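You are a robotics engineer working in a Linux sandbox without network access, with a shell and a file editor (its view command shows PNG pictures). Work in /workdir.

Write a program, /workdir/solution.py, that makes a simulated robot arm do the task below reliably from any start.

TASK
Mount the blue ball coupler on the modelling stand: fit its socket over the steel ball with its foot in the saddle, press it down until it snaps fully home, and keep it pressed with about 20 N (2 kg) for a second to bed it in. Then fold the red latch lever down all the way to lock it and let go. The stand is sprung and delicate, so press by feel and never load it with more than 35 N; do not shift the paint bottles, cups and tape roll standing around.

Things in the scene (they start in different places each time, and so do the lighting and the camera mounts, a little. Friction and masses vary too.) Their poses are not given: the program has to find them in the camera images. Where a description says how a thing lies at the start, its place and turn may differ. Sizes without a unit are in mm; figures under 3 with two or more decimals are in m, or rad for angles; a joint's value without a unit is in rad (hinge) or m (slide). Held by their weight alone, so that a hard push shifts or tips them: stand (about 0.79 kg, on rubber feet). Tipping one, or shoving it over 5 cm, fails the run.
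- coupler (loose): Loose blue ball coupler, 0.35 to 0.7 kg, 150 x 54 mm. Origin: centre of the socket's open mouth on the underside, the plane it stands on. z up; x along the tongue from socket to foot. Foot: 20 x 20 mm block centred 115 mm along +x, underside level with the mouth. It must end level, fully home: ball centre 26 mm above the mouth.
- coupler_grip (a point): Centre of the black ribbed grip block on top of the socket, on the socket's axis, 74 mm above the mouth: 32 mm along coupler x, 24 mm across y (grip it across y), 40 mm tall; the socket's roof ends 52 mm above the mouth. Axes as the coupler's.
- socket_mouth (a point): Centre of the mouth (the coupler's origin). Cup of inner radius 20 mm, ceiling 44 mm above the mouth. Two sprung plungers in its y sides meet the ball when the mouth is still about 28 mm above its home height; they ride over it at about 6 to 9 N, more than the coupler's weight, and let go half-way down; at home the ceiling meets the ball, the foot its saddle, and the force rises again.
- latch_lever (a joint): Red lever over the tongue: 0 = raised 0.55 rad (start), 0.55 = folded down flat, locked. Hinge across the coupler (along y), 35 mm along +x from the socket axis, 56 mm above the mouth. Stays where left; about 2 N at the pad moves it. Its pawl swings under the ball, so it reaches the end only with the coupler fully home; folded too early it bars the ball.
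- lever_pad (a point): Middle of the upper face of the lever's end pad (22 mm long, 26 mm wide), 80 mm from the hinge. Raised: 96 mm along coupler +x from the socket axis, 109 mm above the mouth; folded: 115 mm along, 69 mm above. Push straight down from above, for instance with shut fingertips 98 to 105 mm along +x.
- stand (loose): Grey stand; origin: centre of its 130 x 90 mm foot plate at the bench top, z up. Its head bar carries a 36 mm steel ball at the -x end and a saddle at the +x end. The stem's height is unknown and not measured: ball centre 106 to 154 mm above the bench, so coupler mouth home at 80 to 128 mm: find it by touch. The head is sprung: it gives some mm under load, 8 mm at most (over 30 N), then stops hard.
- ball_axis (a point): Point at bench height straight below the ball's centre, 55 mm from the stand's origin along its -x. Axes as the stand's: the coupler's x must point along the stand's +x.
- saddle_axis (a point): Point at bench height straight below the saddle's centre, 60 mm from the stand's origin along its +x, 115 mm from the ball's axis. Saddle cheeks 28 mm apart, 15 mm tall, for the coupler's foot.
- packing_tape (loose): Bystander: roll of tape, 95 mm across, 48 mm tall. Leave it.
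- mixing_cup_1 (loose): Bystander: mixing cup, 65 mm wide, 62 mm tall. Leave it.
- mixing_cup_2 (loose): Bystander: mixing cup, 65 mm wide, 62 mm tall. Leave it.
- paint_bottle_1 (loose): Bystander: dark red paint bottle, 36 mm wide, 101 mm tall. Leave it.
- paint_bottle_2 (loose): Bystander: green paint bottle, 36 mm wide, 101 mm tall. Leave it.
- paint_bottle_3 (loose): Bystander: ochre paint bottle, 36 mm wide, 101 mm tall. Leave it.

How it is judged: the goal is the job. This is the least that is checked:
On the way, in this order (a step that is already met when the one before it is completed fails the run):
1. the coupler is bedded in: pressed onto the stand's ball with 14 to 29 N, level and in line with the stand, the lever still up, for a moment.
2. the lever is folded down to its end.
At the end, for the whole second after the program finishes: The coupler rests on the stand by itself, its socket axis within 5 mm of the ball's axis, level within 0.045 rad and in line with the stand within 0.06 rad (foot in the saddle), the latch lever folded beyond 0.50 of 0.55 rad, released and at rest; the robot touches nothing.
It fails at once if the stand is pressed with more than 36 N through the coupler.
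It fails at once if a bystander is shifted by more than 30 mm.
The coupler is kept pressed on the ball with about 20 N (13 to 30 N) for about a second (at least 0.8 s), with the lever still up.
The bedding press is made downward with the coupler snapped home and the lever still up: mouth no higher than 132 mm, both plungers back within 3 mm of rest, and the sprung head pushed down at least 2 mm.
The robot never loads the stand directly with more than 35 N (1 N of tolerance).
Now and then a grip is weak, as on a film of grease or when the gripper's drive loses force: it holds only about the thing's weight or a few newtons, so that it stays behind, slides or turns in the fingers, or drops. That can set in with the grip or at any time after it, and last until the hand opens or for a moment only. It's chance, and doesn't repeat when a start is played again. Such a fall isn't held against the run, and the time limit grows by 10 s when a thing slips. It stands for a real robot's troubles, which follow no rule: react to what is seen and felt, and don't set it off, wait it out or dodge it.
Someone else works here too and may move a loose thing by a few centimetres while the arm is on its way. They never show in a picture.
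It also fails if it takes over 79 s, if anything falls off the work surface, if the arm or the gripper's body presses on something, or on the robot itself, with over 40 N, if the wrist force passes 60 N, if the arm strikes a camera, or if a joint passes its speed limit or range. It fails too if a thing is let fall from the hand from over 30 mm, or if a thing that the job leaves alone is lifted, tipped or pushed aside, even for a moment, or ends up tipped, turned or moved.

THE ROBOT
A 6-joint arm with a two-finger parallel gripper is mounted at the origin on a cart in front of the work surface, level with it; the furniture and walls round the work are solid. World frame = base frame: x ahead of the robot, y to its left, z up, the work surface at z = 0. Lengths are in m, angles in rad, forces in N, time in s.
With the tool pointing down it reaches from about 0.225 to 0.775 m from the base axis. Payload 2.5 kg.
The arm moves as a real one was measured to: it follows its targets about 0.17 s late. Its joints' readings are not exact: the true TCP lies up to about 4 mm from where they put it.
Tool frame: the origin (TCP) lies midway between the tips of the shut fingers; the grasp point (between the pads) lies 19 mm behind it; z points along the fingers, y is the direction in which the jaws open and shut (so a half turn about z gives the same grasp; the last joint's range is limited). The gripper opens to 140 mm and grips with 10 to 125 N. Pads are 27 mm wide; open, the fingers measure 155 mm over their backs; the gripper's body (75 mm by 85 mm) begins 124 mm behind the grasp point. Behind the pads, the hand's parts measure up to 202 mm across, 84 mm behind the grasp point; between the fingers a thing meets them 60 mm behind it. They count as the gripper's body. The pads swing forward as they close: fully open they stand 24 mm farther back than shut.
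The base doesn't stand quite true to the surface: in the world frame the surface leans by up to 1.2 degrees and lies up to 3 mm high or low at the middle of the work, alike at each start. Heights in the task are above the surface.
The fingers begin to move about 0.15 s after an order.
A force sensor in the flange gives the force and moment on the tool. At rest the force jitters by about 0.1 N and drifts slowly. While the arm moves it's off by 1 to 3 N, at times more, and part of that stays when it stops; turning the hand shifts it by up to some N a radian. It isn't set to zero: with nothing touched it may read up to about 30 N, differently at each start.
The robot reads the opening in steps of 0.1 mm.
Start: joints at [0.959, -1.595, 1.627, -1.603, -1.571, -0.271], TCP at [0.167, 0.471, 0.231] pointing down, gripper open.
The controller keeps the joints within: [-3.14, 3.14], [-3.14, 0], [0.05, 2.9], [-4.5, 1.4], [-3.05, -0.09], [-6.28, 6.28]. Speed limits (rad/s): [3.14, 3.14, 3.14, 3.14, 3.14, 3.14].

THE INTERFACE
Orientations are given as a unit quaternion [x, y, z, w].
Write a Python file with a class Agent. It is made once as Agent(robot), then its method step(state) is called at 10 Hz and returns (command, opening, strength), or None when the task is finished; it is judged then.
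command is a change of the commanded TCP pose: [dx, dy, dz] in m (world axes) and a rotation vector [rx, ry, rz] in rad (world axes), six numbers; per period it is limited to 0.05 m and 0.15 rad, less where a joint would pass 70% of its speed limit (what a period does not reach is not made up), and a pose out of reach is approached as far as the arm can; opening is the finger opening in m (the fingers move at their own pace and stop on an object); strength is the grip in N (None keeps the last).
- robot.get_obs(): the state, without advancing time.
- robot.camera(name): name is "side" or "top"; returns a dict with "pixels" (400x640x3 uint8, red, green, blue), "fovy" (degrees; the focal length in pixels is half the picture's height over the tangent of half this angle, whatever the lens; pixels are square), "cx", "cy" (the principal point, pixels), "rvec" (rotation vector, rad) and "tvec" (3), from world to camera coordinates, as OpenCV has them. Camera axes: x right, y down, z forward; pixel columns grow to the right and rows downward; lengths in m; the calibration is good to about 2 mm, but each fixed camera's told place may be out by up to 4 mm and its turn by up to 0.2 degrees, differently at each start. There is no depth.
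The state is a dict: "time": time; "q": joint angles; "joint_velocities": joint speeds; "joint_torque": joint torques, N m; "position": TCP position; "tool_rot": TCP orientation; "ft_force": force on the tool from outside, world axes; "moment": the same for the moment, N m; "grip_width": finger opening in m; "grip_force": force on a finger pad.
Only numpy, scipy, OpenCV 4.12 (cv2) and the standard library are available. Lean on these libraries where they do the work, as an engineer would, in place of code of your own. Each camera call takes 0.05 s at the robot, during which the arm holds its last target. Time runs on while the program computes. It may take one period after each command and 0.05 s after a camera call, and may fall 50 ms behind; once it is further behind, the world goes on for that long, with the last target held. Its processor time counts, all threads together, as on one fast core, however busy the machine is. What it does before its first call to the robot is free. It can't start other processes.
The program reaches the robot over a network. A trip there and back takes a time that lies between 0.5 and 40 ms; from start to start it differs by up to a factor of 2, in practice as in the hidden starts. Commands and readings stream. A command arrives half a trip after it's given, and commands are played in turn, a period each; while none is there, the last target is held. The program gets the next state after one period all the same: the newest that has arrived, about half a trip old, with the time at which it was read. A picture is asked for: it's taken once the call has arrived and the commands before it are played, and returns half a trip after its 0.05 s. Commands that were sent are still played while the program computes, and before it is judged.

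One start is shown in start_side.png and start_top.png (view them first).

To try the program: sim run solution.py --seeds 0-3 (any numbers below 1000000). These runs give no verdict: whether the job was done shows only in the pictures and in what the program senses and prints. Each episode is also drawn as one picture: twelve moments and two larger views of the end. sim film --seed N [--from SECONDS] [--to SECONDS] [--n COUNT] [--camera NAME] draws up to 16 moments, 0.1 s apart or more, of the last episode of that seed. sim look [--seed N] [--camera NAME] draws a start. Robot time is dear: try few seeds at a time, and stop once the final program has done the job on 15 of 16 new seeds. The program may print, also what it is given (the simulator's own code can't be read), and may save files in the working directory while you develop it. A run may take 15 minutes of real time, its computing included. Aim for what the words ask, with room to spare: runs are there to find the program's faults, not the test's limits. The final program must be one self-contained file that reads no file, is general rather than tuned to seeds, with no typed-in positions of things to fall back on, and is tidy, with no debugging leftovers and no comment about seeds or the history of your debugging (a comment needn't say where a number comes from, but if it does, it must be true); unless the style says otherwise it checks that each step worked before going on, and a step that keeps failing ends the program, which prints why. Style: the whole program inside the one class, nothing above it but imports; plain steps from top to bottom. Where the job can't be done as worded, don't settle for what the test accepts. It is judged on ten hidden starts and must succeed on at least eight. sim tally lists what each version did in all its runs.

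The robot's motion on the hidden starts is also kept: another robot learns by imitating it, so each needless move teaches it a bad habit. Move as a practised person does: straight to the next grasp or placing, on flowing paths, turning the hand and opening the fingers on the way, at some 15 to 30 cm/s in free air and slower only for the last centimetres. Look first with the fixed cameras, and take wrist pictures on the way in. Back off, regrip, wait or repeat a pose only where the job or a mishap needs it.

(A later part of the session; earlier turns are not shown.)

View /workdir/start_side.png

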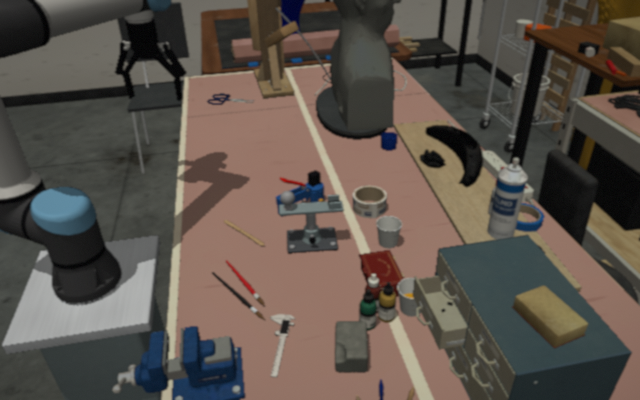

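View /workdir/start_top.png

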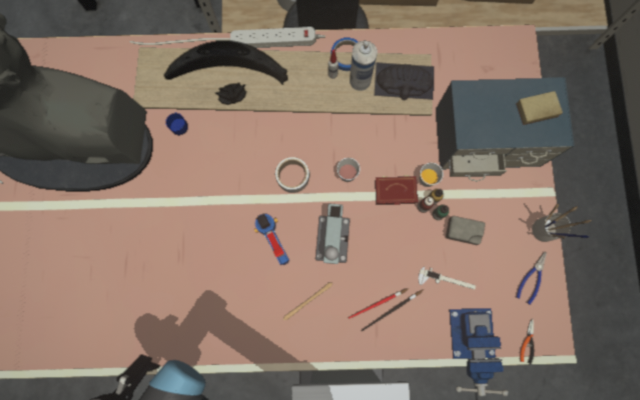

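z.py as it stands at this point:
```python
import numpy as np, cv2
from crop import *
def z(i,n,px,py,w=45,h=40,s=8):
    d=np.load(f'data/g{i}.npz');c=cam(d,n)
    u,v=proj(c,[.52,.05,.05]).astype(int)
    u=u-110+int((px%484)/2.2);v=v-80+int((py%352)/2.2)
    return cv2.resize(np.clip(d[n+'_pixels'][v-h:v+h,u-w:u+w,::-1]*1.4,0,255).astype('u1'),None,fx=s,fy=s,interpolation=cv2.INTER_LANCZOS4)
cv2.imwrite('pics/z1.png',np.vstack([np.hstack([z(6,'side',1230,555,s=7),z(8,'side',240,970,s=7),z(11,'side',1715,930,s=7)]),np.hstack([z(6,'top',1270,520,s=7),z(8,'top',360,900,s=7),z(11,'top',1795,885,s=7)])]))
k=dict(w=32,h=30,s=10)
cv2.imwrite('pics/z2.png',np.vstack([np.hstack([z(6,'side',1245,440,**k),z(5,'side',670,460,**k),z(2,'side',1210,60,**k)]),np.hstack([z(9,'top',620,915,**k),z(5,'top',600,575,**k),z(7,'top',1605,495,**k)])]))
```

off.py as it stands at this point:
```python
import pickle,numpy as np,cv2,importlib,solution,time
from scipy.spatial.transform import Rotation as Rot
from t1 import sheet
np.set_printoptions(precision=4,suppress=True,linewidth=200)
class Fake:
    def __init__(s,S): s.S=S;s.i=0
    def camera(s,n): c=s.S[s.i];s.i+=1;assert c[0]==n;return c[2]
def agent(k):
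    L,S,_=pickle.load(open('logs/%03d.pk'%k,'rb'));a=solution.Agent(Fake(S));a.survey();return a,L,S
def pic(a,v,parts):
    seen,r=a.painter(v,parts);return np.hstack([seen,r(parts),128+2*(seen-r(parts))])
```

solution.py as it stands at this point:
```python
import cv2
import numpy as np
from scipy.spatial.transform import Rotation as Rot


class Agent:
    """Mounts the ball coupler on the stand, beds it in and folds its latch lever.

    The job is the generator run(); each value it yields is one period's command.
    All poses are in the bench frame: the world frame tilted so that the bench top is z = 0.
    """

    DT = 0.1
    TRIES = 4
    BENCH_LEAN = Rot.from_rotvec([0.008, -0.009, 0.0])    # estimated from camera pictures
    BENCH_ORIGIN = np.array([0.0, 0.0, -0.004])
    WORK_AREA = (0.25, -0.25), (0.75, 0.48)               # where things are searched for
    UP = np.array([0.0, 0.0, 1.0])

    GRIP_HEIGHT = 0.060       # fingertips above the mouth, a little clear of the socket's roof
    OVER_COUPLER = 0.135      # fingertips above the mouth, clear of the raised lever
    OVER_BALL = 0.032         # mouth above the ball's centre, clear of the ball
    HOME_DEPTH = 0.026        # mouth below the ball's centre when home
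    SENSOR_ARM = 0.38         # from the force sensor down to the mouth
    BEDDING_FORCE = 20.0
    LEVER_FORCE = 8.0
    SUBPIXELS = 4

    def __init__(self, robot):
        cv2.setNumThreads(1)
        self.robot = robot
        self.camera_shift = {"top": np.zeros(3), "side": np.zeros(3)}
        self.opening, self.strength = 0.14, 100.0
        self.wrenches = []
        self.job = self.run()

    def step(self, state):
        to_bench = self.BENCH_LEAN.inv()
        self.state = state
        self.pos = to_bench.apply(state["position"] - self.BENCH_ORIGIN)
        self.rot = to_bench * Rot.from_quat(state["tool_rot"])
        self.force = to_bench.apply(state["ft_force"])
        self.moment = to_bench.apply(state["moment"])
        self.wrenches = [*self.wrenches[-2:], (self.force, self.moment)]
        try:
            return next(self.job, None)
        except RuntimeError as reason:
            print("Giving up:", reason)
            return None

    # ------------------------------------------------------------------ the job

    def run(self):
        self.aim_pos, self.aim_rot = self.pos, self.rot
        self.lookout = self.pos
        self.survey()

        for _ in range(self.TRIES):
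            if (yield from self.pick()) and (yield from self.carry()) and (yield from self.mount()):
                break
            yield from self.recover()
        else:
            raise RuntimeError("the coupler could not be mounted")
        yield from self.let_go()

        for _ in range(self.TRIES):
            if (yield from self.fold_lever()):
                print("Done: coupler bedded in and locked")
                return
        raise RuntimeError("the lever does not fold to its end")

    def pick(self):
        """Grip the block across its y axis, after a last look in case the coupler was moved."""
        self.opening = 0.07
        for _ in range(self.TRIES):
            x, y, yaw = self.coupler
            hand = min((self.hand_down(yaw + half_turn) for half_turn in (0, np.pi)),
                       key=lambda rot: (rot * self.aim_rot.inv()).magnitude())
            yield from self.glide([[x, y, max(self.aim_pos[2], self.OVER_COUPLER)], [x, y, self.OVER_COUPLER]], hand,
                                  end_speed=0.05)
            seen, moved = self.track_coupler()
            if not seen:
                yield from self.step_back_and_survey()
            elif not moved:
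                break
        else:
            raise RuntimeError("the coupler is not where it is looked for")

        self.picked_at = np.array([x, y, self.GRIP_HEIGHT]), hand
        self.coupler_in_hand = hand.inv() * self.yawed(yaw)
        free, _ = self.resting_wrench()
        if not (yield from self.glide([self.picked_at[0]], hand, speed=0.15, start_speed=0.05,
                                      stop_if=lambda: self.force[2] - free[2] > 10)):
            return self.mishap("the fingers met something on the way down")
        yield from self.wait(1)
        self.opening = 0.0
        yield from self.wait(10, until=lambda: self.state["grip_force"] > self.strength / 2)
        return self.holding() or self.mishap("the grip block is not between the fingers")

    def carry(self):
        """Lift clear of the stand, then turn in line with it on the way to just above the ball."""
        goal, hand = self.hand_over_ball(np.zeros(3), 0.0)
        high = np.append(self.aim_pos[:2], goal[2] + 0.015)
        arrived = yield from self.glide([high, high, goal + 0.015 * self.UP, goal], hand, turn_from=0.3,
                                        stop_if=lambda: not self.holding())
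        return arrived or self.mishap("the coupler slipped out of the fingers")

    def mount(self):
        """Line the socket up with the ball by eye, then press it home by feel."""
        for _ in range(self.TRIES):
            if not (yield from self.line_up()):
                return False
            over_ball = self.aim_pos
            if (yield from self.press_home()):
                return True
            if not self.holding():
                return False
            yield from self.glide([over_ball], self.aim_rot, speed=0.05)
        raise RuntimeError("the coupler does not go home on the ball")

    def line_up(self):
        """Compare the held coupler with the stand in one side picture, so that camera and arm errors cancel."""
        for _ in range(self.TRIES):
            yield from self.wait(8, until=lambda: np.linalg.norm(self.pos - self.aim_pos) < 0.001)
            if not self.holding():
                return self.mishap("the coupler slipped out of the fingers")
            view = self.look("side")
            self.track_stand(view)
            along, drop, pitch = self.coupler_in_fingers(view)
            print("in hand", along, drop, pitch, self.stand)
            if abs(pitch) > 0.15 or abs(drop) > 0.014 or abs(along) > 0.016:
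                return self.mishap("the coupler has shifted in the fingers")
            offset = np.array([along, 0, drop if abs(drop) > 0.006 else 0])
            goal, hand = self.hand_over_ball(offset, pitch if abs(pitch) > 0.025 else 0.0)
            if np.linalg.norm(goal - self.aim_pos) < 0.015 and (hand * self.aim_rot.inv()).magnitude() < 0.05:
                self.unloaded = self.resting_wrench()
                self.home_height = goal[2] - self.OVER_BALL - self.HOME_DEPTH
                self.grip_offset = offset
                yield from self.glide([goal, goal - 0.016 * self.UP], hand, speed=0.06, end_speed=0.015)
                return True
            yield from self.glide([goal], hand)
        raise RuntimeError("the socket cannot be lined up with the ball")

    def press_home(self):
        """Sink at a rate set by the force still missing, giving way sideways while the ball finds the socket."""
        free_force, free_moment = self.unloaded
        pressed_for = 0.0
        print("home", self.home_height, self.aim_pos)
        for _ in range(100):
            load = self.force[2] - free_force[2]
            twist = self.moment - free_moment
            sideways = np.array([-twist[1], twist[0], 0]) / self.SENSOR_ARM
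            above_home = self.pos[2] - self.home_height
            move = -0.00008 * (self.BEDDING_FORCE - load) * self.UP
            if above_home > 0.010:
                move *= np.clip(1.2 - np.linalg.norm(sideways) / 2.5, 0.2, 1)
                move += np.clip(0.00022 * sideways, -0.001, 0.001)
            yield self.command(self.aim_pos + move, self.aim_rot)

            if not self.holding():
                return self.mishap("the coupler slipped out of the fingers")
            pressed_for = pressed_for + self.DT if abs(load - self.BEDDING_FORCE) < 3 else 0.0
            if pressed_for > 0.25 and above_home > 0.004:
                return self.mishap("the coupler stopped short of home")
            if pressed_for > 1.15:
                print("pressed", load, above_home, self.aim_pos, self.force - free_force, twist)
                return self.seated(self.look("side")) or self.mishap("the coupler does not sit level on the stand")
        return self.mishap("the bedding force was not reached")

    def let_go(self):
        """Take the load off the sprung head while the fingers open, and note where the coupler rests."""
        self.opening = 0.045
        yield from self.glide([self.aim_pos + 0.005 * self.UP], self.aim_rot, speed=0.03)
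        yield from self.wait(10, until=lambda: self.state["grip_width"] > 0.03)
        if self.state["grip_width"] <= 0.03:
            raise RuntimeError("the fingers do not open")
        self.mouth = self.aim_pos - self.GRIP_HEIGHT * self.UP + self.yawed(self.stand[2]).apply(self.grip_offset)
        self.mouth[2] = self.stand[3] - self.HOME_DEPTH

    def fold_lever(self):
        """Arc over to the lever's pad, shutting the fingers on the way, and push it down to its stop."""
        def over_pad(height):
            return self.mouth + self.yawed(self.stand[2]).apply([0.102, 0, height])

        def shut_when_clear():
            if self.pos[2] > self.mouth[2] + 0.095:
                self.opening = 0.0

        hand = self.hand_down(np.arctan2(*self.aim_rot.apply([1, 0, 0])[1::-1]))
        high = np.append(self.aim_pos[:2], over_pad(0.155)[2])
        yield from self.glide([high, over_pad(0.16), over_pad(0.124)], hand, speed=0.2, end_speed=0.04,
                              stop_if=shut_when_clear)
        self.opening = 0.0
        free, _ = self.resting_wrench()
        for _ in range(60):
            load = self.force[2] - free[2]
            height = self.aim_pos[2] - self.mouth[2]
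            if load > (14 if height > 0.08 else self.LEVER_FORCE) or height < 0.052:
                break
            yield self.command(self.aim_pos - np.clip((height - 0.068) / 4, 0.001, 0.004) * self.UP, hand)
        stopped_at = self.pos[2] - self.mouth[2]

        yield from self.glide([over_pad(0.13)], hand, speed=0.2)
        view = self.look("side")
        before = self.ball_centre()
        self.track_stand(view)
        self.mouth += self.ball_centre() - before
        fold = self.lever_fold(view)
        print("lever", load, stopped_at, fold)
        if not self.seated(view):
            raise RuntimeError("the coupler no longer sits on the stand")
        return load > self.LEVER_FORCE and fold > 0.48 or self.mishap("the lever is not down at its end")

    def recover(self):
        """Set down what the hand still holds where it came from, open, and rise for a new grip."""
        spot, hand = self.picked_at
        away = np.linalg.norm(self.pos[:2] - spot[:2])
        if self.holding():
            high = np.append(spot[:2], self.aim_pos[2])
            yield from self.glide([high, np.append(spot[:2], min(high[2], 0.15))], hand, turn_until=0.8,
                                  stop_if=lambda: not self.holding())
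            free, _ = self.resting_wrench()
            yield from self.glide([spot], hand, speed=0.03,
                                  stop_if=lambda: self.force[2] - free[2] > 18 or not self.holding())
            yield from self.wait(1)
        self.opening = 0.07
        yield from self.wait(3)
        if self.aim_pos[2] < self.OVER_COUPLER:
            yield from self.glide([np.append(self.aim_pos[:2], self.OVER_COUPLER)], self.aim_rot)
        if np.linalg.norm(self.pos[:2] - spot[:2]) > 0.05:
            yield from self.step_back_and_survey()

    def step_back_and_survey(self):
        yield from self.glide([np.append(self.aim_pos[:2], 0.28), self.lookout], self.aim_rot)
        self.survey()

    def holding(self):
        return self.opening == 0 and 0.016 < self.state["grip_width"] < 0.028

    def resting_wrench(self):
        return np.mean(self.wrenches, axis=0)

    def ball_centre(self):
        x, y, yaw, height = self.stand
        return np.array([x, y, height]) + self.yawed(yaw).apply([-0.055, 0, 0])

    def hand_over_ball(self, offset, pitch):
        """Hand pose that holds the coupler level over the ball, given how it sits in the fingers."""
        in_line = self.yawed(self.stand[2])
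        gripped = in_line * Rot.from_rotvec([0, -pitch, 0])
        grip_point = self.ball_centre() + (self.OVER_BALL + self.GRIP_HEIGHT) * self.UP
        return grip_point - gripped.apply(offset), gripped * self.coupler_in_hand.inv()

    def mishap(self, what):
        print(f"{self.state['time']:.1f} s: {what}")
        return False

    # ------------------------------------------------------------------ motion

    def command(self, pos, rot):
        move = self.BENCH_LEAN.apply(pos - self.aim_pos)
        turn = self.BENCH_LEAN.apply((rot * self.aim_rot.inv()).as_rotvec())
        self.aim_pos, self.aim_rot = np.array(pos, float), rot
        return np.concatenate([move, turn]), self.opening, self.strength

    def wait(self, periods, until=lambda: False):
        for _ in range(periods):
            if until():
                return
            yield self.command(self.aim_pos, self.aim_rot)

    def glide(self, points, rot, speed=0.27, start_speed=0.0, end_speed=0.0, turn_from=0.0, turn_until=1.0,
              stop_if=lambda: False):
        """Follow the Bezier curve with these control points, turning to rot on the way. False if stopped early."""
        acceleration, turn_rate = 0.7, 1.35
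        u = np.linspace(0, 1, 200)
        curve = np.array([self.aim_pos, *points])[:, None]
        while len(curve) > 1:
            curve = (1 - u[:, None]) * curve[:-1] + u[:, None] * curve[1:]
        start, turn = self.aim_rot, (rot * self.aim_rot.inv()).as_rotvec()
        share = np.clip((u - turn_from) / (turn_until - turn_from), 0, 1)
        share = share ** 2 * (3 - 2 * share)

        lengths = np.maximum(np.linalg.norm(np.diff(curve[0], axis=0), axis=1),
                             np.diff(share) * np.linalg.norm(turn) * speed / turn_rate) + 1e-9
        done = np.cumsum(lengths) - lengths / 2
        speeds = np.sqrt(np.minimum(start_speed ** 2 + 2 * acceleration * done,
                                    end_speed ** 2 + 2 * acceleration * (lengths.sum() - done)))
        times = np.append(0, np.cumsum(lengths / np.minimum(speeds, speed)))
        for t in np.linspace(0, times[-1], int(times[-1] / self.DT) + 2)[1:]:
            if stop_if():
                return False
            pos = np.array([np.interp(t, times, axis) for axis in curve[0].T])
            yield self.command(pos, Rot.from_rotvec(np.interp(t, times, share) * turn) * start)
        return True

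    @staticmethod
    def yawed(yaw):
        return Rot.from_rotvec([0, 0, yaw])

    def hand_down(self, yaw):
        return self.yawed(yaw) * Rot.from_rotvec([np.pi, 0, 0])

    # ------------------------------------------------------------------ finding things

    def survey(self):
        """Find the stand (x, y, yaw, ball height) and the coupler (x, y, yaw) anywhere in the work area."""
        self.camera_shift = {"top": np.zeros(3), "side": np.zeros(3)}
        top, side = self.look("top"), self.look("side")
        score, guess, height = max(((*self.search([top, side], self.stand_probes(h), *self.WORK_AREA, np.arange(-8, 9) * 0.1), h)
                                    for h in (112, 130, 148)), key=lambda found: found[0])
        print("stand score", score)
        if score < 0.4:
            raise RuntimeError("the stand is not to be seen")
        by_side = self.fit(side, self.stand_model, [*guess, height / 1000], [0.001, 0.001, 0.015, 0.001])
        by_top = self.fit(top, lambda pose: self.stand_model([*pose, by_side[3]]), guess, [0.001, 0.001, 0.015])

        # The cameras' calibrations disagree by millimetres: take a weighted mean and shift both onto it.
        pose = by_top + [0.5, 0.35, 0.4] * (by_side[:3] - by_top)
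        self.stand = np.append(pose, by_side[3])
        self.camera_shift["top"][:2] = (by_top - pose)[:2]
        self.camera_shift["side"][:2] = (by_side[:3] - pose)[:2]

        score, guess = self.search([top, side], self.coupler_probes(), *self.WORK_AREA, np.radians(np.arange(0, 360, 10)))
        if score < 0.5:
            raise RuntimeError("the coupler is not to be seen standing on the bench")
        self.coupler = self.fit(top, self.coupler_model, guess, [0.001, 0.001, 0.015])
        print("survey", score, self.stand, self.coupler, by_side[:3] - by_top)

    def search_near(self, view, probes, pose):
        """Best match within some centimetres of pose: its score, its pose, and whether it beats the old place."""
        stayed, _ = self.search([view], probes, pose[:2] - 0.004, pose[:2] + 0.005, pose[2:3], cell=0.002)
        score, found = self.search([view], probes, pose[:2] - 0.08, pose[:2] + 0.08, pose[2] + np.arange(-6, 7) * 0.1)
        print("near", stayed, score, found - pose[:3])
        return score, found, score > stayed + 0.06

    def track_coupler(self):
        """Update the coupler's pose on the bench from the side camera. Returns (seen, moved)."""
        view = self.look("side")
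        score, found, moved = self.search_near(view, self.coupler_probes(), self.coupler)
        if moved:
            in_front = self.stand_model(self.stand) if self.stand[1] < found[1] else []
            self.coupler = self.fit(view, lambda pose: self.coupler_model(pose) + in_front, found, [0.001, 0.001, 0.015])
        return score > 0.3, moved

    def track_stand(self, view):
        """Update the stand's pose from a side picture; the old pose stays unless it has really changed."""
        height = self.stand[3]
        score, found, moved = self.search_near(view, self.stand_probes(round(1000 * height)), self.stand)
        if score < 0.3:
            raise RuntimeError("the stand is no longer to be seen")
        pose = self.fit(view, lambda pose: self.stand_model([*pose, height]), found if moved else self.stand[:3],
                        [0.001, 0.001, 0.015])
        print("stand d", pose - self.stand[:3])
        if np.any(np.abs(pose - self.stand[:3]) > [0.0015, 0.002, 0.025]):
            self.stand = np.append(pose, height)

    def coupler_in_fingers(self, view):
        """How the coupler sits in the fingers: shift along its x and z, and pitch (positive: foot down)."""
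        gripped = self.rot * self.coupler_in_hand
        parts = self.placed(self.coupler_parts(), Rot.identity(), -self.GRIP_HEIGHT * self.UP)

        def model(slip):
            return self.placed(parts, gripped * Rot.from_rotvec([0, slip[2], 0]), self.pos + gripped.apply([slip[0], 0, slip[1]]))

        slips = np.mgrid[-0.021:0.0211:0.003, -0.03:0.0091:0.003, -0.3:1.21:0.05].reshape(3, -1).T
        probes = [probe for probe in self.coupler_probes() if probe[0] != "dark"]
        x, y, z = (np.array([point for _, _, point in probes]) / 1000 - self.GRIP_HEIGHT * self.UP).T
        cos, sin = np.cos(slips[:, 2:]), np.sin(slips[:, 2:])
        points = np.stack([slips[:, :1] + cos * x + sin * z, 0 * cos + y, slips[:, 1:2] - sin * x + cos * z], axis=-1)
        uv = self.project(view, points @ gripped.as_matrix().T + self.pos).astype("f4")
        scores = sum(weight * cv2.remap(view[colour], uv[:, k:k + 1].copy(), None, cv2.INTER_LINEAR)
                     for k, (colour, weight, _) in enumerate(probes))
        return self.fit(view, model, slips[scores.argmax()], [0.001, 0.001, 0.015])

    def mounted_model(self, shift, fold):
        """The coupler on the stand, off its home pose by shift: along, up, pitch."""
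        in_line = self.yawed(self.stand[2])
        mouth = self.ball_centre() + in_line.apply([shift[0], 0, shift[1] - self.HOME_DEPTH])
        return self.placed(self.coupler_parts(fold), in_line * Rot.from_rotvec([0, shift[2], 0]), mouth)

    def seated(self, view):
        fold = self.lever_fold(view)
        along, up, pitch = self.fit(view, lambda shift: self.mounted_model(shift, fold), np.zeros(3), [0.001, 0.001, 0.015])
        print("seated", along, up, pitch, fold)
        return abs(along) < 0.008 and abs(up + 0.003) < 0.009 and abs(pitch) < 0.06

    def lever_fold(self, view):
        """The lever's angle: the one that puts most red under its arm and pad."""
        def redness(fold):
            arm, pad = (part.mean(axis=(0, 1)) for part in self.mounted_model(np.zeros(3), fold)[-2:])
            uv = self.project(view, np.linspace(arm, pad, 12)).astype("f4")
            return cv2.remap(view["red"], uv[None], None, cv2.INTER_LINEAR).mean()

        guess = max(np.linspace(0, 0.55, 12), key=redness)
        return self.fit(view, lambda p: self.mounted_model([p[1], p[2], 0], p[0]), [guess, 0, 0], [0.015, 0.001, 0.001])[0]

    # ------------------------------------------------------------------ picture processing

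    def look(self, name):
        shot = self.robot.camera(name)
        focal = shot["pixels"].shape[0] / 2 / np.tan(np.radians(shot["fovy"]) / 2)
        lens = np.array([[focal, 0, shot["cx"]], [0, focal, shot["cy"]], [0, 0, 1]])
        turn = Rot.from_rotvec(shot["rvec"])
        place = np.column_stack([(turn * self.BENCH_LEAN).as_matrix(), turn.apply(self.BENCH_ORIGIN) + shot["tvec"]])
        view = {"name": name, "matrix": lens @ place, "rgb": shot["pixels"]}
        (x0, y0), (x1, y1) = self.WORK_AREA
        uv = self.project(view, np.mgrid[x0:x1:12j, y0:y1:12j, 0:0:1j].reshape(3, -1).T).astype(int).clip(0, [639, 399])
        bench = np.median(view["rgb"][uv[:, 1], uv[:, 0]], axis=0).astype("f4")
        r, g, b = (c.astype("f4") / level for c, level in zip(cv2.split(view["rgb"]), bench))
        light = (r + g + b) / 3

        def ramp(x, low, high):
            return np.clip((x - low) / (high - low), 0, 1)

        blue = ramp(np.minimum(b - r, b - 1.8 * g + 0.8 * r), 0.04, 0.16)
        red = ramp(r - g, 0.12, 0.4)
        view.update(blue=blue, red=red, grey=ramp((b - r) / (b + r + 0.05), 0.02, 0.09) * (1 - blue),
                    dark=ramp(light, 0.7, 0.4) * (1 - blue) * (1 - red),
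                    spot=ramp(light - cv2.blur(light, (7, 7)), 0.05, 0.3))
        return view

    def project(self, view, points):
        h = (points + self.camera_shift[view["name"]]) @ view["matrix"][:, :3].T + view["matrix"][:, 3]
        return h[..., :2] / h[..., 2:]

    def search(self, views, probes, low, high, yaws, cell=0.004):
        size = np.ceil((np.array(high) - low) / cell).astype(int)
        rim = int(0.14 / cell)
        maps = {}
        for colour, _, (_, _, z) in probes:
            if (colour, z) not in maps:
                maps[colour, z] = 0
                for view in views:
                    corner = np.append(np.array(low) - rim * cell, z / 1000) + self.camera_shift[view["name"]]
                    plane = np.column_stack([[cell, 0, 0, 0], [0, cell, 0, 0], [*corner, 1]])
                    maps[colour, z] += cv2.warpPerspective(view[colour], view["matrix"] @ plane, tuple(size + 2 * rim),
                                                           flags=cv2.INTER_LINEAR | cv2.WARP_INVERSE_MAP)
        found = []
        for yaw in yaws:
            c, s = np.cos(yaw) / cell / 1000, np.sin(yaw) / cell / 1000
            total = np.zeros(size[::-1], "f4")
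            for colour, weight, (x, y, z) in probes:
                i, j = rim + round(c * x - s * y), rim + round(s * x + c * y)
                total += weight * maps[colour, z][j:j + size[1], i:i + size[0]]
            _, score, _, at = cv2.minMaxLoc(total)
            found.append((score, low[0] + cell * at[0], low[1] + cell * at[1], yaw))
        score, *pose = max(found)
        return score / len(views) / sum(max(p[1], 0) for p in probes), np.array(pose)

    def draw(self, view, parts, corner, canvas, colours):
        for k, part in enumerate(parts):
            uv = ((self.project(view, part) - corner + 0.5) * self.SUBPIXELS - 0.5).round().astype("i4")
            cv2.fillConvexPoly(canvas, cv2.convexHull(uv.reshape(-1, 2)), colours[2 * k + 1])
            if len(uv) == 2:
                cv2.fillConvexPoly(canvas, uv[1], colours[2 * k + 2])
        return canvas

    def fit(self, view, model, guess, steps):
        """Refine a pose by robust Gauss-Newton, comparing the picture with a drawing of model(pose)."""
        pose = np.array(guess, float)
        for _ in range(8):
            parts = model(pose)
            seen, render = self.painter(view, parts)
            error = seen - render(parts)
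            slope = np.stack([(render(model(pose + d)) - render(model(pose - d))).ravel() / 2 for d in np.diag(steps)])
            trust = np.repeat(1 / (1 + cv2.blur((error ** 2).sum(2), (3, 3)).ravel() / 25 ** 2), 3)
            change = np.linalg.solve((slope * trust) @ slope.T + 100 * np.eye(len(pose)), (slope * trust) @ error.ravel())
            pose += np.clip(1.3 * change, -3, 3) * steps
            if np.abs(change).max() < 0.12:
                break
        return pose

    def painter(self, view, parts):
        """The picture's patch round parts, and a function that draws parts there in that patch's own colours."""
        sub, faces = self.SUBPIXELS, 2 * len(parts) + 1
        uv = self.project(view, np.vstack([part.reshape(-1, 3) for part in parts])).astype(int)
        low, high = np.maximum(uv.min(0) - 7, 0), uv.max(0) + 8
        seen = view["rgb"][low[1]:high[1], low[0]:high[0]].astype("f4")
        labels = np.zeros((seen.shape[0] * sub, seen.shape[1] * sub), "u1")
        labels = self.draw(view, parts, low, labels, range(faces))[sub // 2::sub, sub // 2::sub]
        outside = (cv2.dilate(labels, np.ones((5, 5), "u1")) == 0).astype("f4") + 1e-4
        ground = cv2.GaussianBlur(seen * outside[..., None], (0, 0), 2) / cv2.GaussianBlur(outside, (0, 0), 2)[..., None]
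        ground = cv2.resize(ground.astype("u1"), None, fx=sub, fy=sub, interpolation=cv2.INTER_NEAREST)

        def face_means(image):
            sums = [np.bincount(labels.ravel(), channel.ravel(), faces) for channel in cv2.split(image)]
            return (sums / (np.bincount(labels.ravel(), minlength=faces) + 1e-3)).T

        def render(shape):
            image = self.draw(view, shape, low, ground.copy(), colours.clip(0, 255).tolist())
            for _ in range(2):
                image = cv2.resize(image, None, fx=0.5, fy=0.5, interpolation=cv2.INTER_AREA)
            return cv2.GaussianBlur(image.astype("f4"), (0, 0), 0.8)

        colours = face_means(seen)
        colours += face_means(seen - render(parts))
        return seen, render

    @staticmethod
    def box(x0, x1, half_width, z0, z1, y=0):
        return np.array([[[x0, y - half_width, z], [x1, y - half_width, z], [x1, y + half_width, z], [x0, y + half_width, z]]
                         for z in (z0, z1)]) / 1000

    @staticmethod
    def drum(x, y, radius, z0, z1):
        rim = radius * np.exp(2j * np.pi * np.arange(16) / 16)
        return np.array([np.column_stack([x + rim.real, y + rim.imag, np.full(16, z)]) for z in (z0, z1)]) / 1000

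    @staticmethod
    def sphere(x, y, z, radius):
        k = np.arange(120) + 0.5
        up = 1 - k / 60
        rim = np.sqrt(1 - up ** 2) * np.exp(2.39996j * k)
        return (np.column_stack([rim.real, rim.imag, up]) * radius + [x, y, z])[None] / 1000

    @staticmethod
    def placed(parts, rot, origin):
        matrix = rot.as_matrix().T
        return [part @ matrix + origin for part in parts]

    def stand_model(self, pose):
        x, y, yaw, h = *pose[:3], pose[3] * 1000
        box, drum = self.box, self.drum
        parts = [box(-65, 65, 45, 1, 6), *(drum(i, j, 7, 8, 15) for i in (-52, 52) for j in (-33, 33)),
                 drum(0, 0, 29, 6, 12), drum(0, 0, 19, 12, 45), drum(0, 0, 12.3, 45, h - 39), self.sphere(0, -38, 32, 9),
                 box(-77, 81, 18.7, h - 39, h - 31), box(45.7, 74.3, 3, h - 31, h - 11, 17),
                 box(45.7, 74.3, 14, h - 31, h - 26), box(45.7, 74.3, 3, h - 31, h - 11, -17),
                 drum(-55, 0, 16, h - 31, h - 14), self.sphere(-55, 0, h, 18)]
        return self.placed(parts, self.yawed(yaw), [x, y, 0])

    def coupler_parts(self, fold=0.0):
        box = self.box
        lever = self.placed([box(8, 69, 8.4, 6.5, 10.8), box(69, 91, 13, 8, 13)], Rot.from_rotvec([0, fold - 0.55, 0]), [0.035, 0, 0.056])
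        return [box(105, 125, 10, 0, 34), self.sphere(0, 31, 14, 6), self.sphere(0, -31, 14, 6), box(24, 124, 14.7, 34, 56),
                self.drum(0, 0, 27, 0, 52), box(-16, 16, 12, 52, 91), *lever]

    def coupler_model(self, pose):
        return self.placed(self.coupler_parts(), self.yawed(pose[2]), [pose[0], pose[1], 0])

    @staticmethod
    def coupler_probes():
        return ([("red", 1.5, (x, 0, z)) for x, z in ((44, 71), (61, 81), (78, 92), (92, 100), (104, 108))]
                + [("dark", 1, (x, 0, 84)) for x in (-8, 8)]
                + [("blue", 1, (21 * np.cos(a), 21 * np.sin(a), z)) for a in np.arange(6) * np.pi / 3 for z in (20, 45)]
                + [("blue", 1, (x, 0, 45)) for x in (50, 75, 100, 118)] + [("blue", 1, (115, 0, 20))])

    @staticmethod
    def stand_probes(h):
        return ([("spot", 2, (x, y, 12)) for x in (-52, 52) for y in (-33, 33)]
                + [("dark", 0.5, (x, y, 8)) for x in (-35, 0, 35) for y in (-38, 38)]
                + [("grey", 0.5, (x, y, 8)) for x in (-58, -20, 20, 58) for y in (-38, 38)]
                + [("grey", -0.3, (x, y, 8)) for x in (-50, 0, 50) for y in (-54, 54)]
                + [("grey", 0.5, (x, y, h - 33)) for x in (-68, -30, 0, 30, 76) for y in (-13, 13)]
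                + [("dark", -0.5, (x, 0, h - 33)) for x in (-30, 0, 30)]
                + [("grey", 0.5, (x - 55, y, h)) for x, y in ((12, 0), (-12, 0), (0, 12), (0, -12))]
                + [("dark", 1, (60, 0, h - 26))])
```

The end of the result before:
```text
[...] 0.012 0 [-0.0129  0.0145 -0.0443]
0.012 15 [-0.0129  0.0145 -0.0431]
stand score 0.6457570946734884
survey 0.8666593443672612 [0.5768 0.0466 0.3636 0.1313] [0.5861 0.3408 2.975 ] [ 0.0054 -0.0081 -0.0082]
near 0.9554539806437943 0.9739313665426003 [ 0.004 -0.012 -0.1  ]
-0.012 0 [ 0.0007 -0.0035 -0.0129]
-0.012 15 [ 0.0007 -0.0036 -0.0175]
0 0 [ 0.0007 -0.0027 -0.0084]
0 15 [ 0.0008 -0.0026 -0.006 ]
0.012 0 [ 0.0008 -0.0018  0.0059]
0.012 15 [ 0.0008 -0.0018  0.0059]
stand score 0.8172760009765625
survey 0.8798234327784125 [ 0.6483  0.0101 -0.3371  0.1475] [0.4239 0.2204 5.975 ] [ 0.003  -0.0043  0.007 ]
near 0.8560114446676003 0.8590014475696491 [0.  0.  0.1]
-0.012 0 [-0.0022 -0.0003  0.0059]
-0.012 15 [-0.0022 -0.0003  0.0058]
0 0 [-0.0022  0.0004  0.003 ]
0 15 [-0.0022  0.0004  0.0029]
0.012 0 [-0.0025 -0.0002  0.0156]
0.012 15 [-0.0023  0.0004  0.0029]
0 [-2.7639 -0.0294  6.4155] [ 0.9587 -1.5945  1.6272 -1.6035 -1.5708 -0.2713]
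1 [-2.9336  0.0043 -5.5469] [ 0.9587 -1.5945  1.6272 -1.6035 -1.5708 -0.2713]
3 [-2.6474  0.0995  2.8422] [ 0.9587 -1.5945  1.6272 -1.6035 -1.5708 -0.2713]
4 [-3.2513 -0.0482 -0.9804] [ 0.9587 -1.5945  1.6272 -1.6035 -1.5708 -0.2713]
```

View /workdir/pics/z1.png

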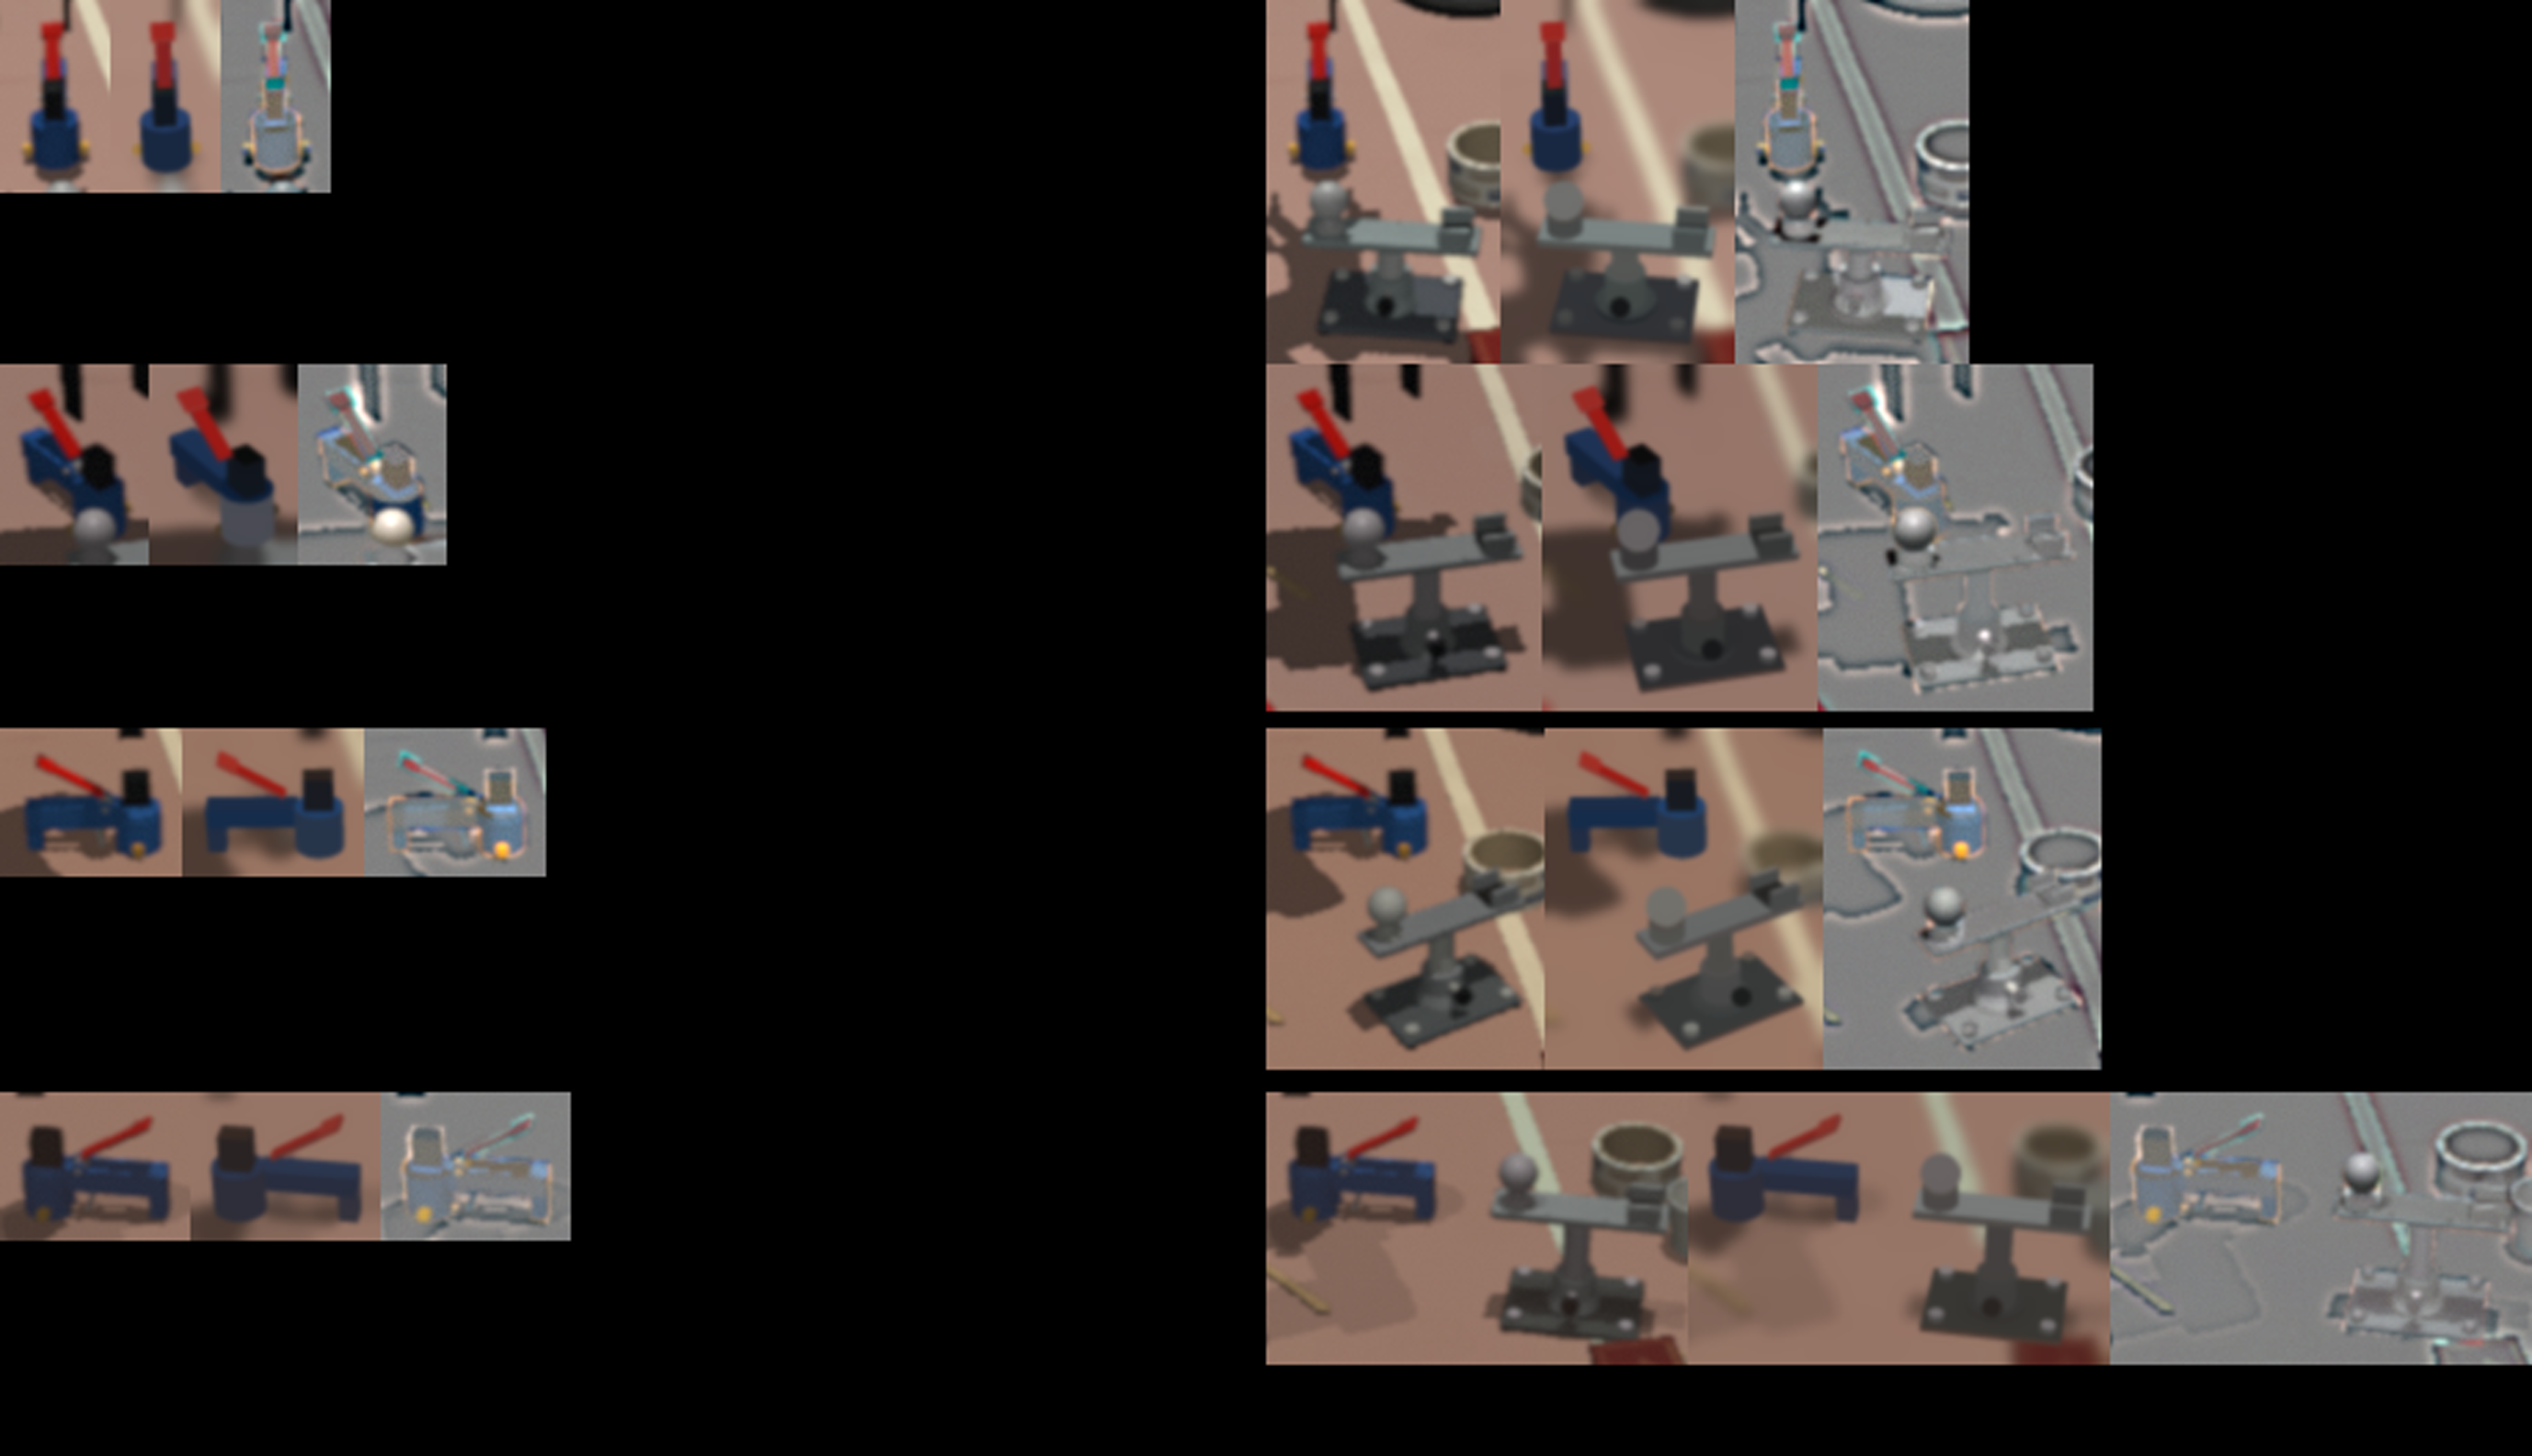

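```bash
cd /workdir; cat > ed.py <<'E'
s=open('solution.py').read()
def rep(a,b,n=1):
    global s
    assert s.count(a)>=1,a
    if n: assert s.count(a)==n,(a,s.count(a))
    s=s.replace(a,b)
def between(a,b,new):
    global s
    i=s.index(a);j=s.index(b,i);s=s[:i]+new+s[j:]
def save(): open('solution.py','w').write(s)
E
cat > e1.py <<'E'
import ed
from ed import rep,between,save
between('    def pick(self):','        yield from self.wait(1)\n        self.opening = 0.0','''    def pick(self):
        """Grip the block across its y axis, after a last look in case the coupler was moved."""
        self.opening = 0.07
        for _ in range(self.TRIES):
            over, hand = self.hand_at_coupler(self.OVER_COUPLER)
            high = np.append(over[:2], max(self.aim_pos[2], over[2]))
            yield from self.glide([high, over], hand, end_speed=0.05)
            if self.track_coupler():
                break
            yield from self.step_back_and_survey()
        else:
            raise RuntimeError("the coupler cannot be seen from close by")

        grip, hand = self.picked_at = self.hand_at_coupler(self.GRIP_HEIGHT)
        over = np.append(grip[:2], self.OVER_COUPLER)
        self.coupler_in_hand = hand.inv() * self.yawed(self.coupler[2])
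        free, _ = self.resting_wrench()
        if not (yield from self.glide([over, over, over, grip], hand, speed=0.15, start_speed=0.05, turn_until=0.7,
                                      stop_if=lambda: self.force[2] - free[2] > 10)):
            return self.mishap("the fingers met something on the way down")
''')
rep('''    def hand_over_ball(''','''    def hand_at_coupler(self, height):
        x, y, yaw = self.coupler
        hands = [self.hand_down(yaw + half_turn) for half_turn in (0, np.pi)]
        return np.array([x, y, height]), min(hands, key=lambda hand: (hand * self.aim_rot.inv()).magnitude())

    def hand_over_ball(''')
rep('abs(drop) > 0.014 or abs(along) > 0.016','abs(drop) > 0.018 or abs(along) > 0.018')
rep('''            offset = np.array([along, 0, drop if abs(drop) > 0.006 else 0])
''','''
            # One camera cannot tell lower from nearer: the first few millimetres are most likely nearer.
            ray = self.yawed(-self.stand[2]).apply(self.ball_centre() - view["eye"])
            offset = np.array([along, 0, drop]) - np.clip(0.7 * drop, -0.004, 0.004) * ray / ray[2]
''')
between('    def press_home(self):','            if not self.holding():\n                return self.mishap("the coupler slipped out of the fingers")\n            pressed_for','''    def press_home(self):
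        """Sink at a rate set by the force still missing, giving way so that the load goes straight down the ball."""
        free_force, free_moment = self.unloaded
        in_line = self.yawed(self.stand[2])
        across = in_line.apply([0, 1, 0])
        to_ball = in_line.apply(self.grip_offset) + (self.HOME_DEPTH - self.GRIP_HEIGHT) * self.UP
        pressed_for = foot_raised = 0.0
        print("home", self.home_height, self.aim_pos);self.p0=self.aim_pos
        for _ in range(100):
            force, moment = self.force - free_force, self.moment - free_moment
            load = force[2]
            above_home = self.pos[2] - self.home_height
            move, turn = -0.00008 * (self.BEDDING_FORCE - load) * self.UP, Rot.identity()
            if above_home > 0.008:
                # The ball is finding the socket; the moment shows its sideways push more cleanly than the force does.
                sideways = np.cross(self.UP, moment) / (self.SENSOR_TO_TIPS + self.GRIP_HEIGHT)
                move *= np.clip(1.2 - np.linalg.norm(sideways) / 2.5, 0.2, 1)
                move += np.clip(0.00017 * sideways, -0.001, 0.001)
            else:
                move[:2] += 0.00004 * force[:2]
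                on_foot = -(moment - np.cross(to_ball - self.SENSOR_TO_TIPS * self.UP, force)) @ across / 0.115
                if on_foot > 3 and foot_raised < 0.02:
                    turn = Rot.from_rotvec(-0.0002 * (on_foot - 2) * across)
                    move += to_ball - turn.apply(to_ball)
                    foot_raised += turn.magnitude()
            yield self.command(self.aim_pos + move, turn * self.aim_rot)

''')
rep('print("pressed", load, above_home, self.aim_pos, self.force - free_force, twist)','print("pressed", force, above_home, self.aim_pos-self.p0, on_foot, foot_raised)')
rep('SENSOR_ARM = 0.38         # from the force sensor down to the mouth','SENSOR_TO_TIPS = 0.335    # from the force sensor down to the fingertips')
rep('fold > 0.48 or','stopped_at < 0.076 and fold > 0.42 or')
rep('''        self.coupler = self.fit(top, self.coupler_model, guess, [0.001, 0.001, 0.015])
''','''        self.coupler = self.fit(top, self.coupler_model, guess, [0.001, 0.001, 0.015], by_depth=True)
        self.coupler_by_side = self.fit(side, self.coupler_model, self.coupler, [0.001, 0.001, 0.015], by_depth=True)
''')
rep('by_side[:3] - by_top)\n\n    def search_near','by_side[:3] - by_top, self.coupler_by_side-self.coupler)\n\n    def search_near')
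between('    def search_near(','        print("stand d"','''    def search_near(self, view, probes, pose):
        return self.search([view], probes, pose[:2] - 0.08, pose[:2] + 0.08, pose[2] + np.arange(-6, 7) * 0.1)

    def track_coupler(self):
        """Follow any move of the coupler on the bench since the side camera last saw it. False if it is gone."""
        view = self.look("side")
        score, guess = self.search_near(view, self.coupler_probes(), self.coupler_by_side)
        if score < 0.35:
            return False
        pose = self.fit(view, self.coupler_model, guess, [0.001, 0.001, 0.015], by_depth=True)
        change = pose - self.coupler_by_side
        print("coupler d", score, change)
        if np.any(np.abs(change) > [0.003, 0.005, 0.12]):
            self.coupler, self.coupler_by_side = self.coupler + change, pose
        return True

    def track_stand(self, view):
        """Update the stand's pose from a side picture; the old pose stays unless it has really changed."""
        height = self.stand[3]
        score, guess = self.search_near(view, self.stand_probes(round(1000 * height)), self.stand)
        if score < 0.3:
            raise RuntimeError("the stand is no longer to be seen")
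        pose = self.fit(view, lambda pose: self.stand_model([*pose, height]), guess, [0.001, 0.001, 0.015])
''')
rep('print("stand d",','print("stand d", score,')
rep('slips[scores.argmax()], [0.001, 0.001, 0.015])','slips[scores.argmax()], [0.001, 0.001, 0.015], by_depth=True)')
rep('np.zeros(3), [0.001, 0.001, 0.015])','np.zeros(3), [0.001, 0.001, 0.015], by_depth=True)')
rep('[0.015, 0.001, 0.001])[0]','[0.015, 0.001, 0.001], by_depth=True)[0]')
rep('guess, steps):','guess, steps, by_depth=False):')
rep('self.painter(view, parts)','self.painter(view, parts, by_depth)')
rep('def painter(self, view, parts):','def painter(self, view, parts, by_depth):')
rep('''        uv = self.project(view, np.vstack(''','''        order = range(len(parts))
        if by_depth:
            order = np.argsort([-np.linalg.norm(part.mean(axis=(0, 1)) - view["eye"]) for part in parts])
        uv = self.project(view, np.vstack(''')
rep('self.draw(view, parts, low,','self.draw(view, parts, order, low,')
rep('self.draw(view, shape, low,','self.draw(view, shape, order, low,')
rep('''parts, corner, canvas, colours):
        for k, part in enumerate(parts):
            uv = ((self.project(view, part)''','''parts, order, corner, canvas, colours):
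        for k in order:
            uv = ((self.project(view, parts[k])''')
rep('"matrix": lens @ place,','"matrix": lens @ place, "eye": -place[:, :3].T @ place[:, 3],')
rep('(21 * np.cos(a), 21 * np.sin(a), z)) for a in np.arange(6) * np.pi / 3 for z in (20, 45)]','(22 * np.cos(a), 22 * np.sin(a), z)) for a in np.arange(6) * np.pi / 3 for z in (5, 45)]')
rep('(115, 0, 20))','(115, 0, 6))')
save()
E
python3 e1.py; sed -i 's/a.painter(v,parts)/a.painter(v,parts,True)/' off.py
cat > t4.py <<'E'
from off import *
import io,contextlib
for i in range(12):
    d=np.load(f'data/g{i}.npz');S=[(n,0,{k:d[n+'_'+k] for k in('pixels','fovy','cx','cy','rvec','tvec')}) for n in('top','side','side')]
    a=solution.Agent(Fake(S))
    with contextlib.redirect_stdout(io.StringIO()): a.survey()
    v=a.look('side');ref=a.coupler_by_side;o=[]
    for j in range(3):
        sc,g=a.search_near(v,a.coupler_probes(),ref+np.random.randn(3)*[.02,.02,.1])
        p=a.fit(v,a.coupler_model,g,[.001,.001,.015],by_depth=True);o+=[*(p-ref)]
    print(i,'%.2f'%sc,ref-a.coupler,g-ref,np.array(o))
for k in (1,2,3,4):
    a,L,S=agent(k);a.track_coupler()
E
python3 t4.py
```

```text
0 0.97 [ 0.001  -0.0014  0.0154] [ 0.0027 -0.0069 -0.1201] [-0.0001 -0.0005 -0.0095 -0.     -0.0002 -0.0057 -0.      0.0002  0.0003]
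1 0.87 [ 0.0014 -0.003   0.0211] [ 0.0009  0.012  -0.0482] [-0.0001 -0.0002 -0.0008 -0.      0.0001 -0.0005 -0.0001 -0.0003 -0.0006]
2 0.72 [-0.0002 -0.0016  0.003 ] [ 0.0052  0.0122 -0.0467] [0.0002 0.0002 0.0033 0.0001 0.0005 0.0027 0.     0.0002 0.0011]
3 0.77 [ 0.0006 -0.0071 -0.0236] [0.0029 0.0131 0.1055] [-0.      0.0011 -0.0002 -0.      0.0005 -0.0001  0.      0.0004  0.0003]
4 0.89 [-0.0006  0.0004  0.0056] [-0.0023  0.0106  0.0758] [-0.0006  0.0014  0.0156 -0.0006  0.0014  0.0164 -0.0005  0.001   0.0104]
5 0.89 [-0.002   0.0008 -0.0024] [ 0.0045  0.0121 -0.1325] [-0.     -0.0003  0.0057 -0.     -0.      0.0009 -0.     -0.0001  0.0035]
6 0.86 [ 0.0023  0.0002 -0.0094] [0.0011 0.0023 0.0062] [-0.      0.0004 -0.0063  0.      0.0003 -0.005  -0.0001  0.0002 -0.0044]
7 0.63 [ 0.0018 -0.0009  0.0062] [-0.0028  0.0116  0.0614] [-0.0004  0.0006  0.0117 -0.      0.0001  0.0008  0.      0.      0.0011]
8 0.82 [-0.0004  0.0012  0.0076] [-0.0012  0.0025 -0.0459] [-0.0001  0.0003 -0.0009  0.      0.      0.001  -0.0002  0.0003 -0.0022]
9 0.73 [ 0.0002 -0.0027 -0.0101] [0.0067 0.005  0.0195] [ 0.0001  0.0001 -0.0022  0.0001  0.0004 -0.0026  0.0002 -0.0007 -0.0029]
10 0.93 [-0.0008  0.0007  0.0167] [-0.0041 -0.0066  0.0005] [ 0.0001  0.0009 -0.0009 -0.0001  0.001  -0.006   0.0002 -0.      0.003 ]
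11 0.76 [-0.0003  0.0034 -0.0174] [ 0.0068  0.0069 -0.0065] [ 0.0003  0.0002 -0.0021  0.     -0.      0.0015  0.0003  0.0001 -0.0006]
stand score 0.8172760009765625
survey 0.8484463961619251 [ 0.6483  0.0101 -0.3371  0.1475] [0.4239 0.2204 5.9741] [ 0.003  -0.0043  0.007 ] [-0.002   0.0008 -0.0024]
coupler d 0.8175627510502653 [-0.     -0.0001 -0.0011]
stand score 0.7211997819983441
survey 0.6474304918972951 [ 0.5954  0.0072 -0.3286  0.1191] [0.5568 0.2924 1.4222] [-0.0025  0.0037  0.0179] [-0.0002 -0.0016  0.003 ]
coupler d 0.7422283820386203 [ 0.0168 -0.0082  0.0001]
stand score 0.794711734937585
survey 0.7840765467229879 [ 0.5207 -0.0474  0.0665  0.1412] [0.5017 0.1333 2.0744] [ 0.0009 -0.0021 -0.001 ] [ 0.0006 -0.0071 -0.0236]
coupler d 0.7149426442272259 [-0.0128  0.0206 -0.0123]
stand score 0.6457570946734884
survey 0.8539441666513119 [0.5768 0.0466 0.3636 0.1313] [0.5861 0.3411 2.9765] [ 0.0054 -0.0081 -0.0082] [ 0.001  -0.0014  0.0154]
coupler d 0.9463658602732532 [-0.0001  0.      0.0007]
```

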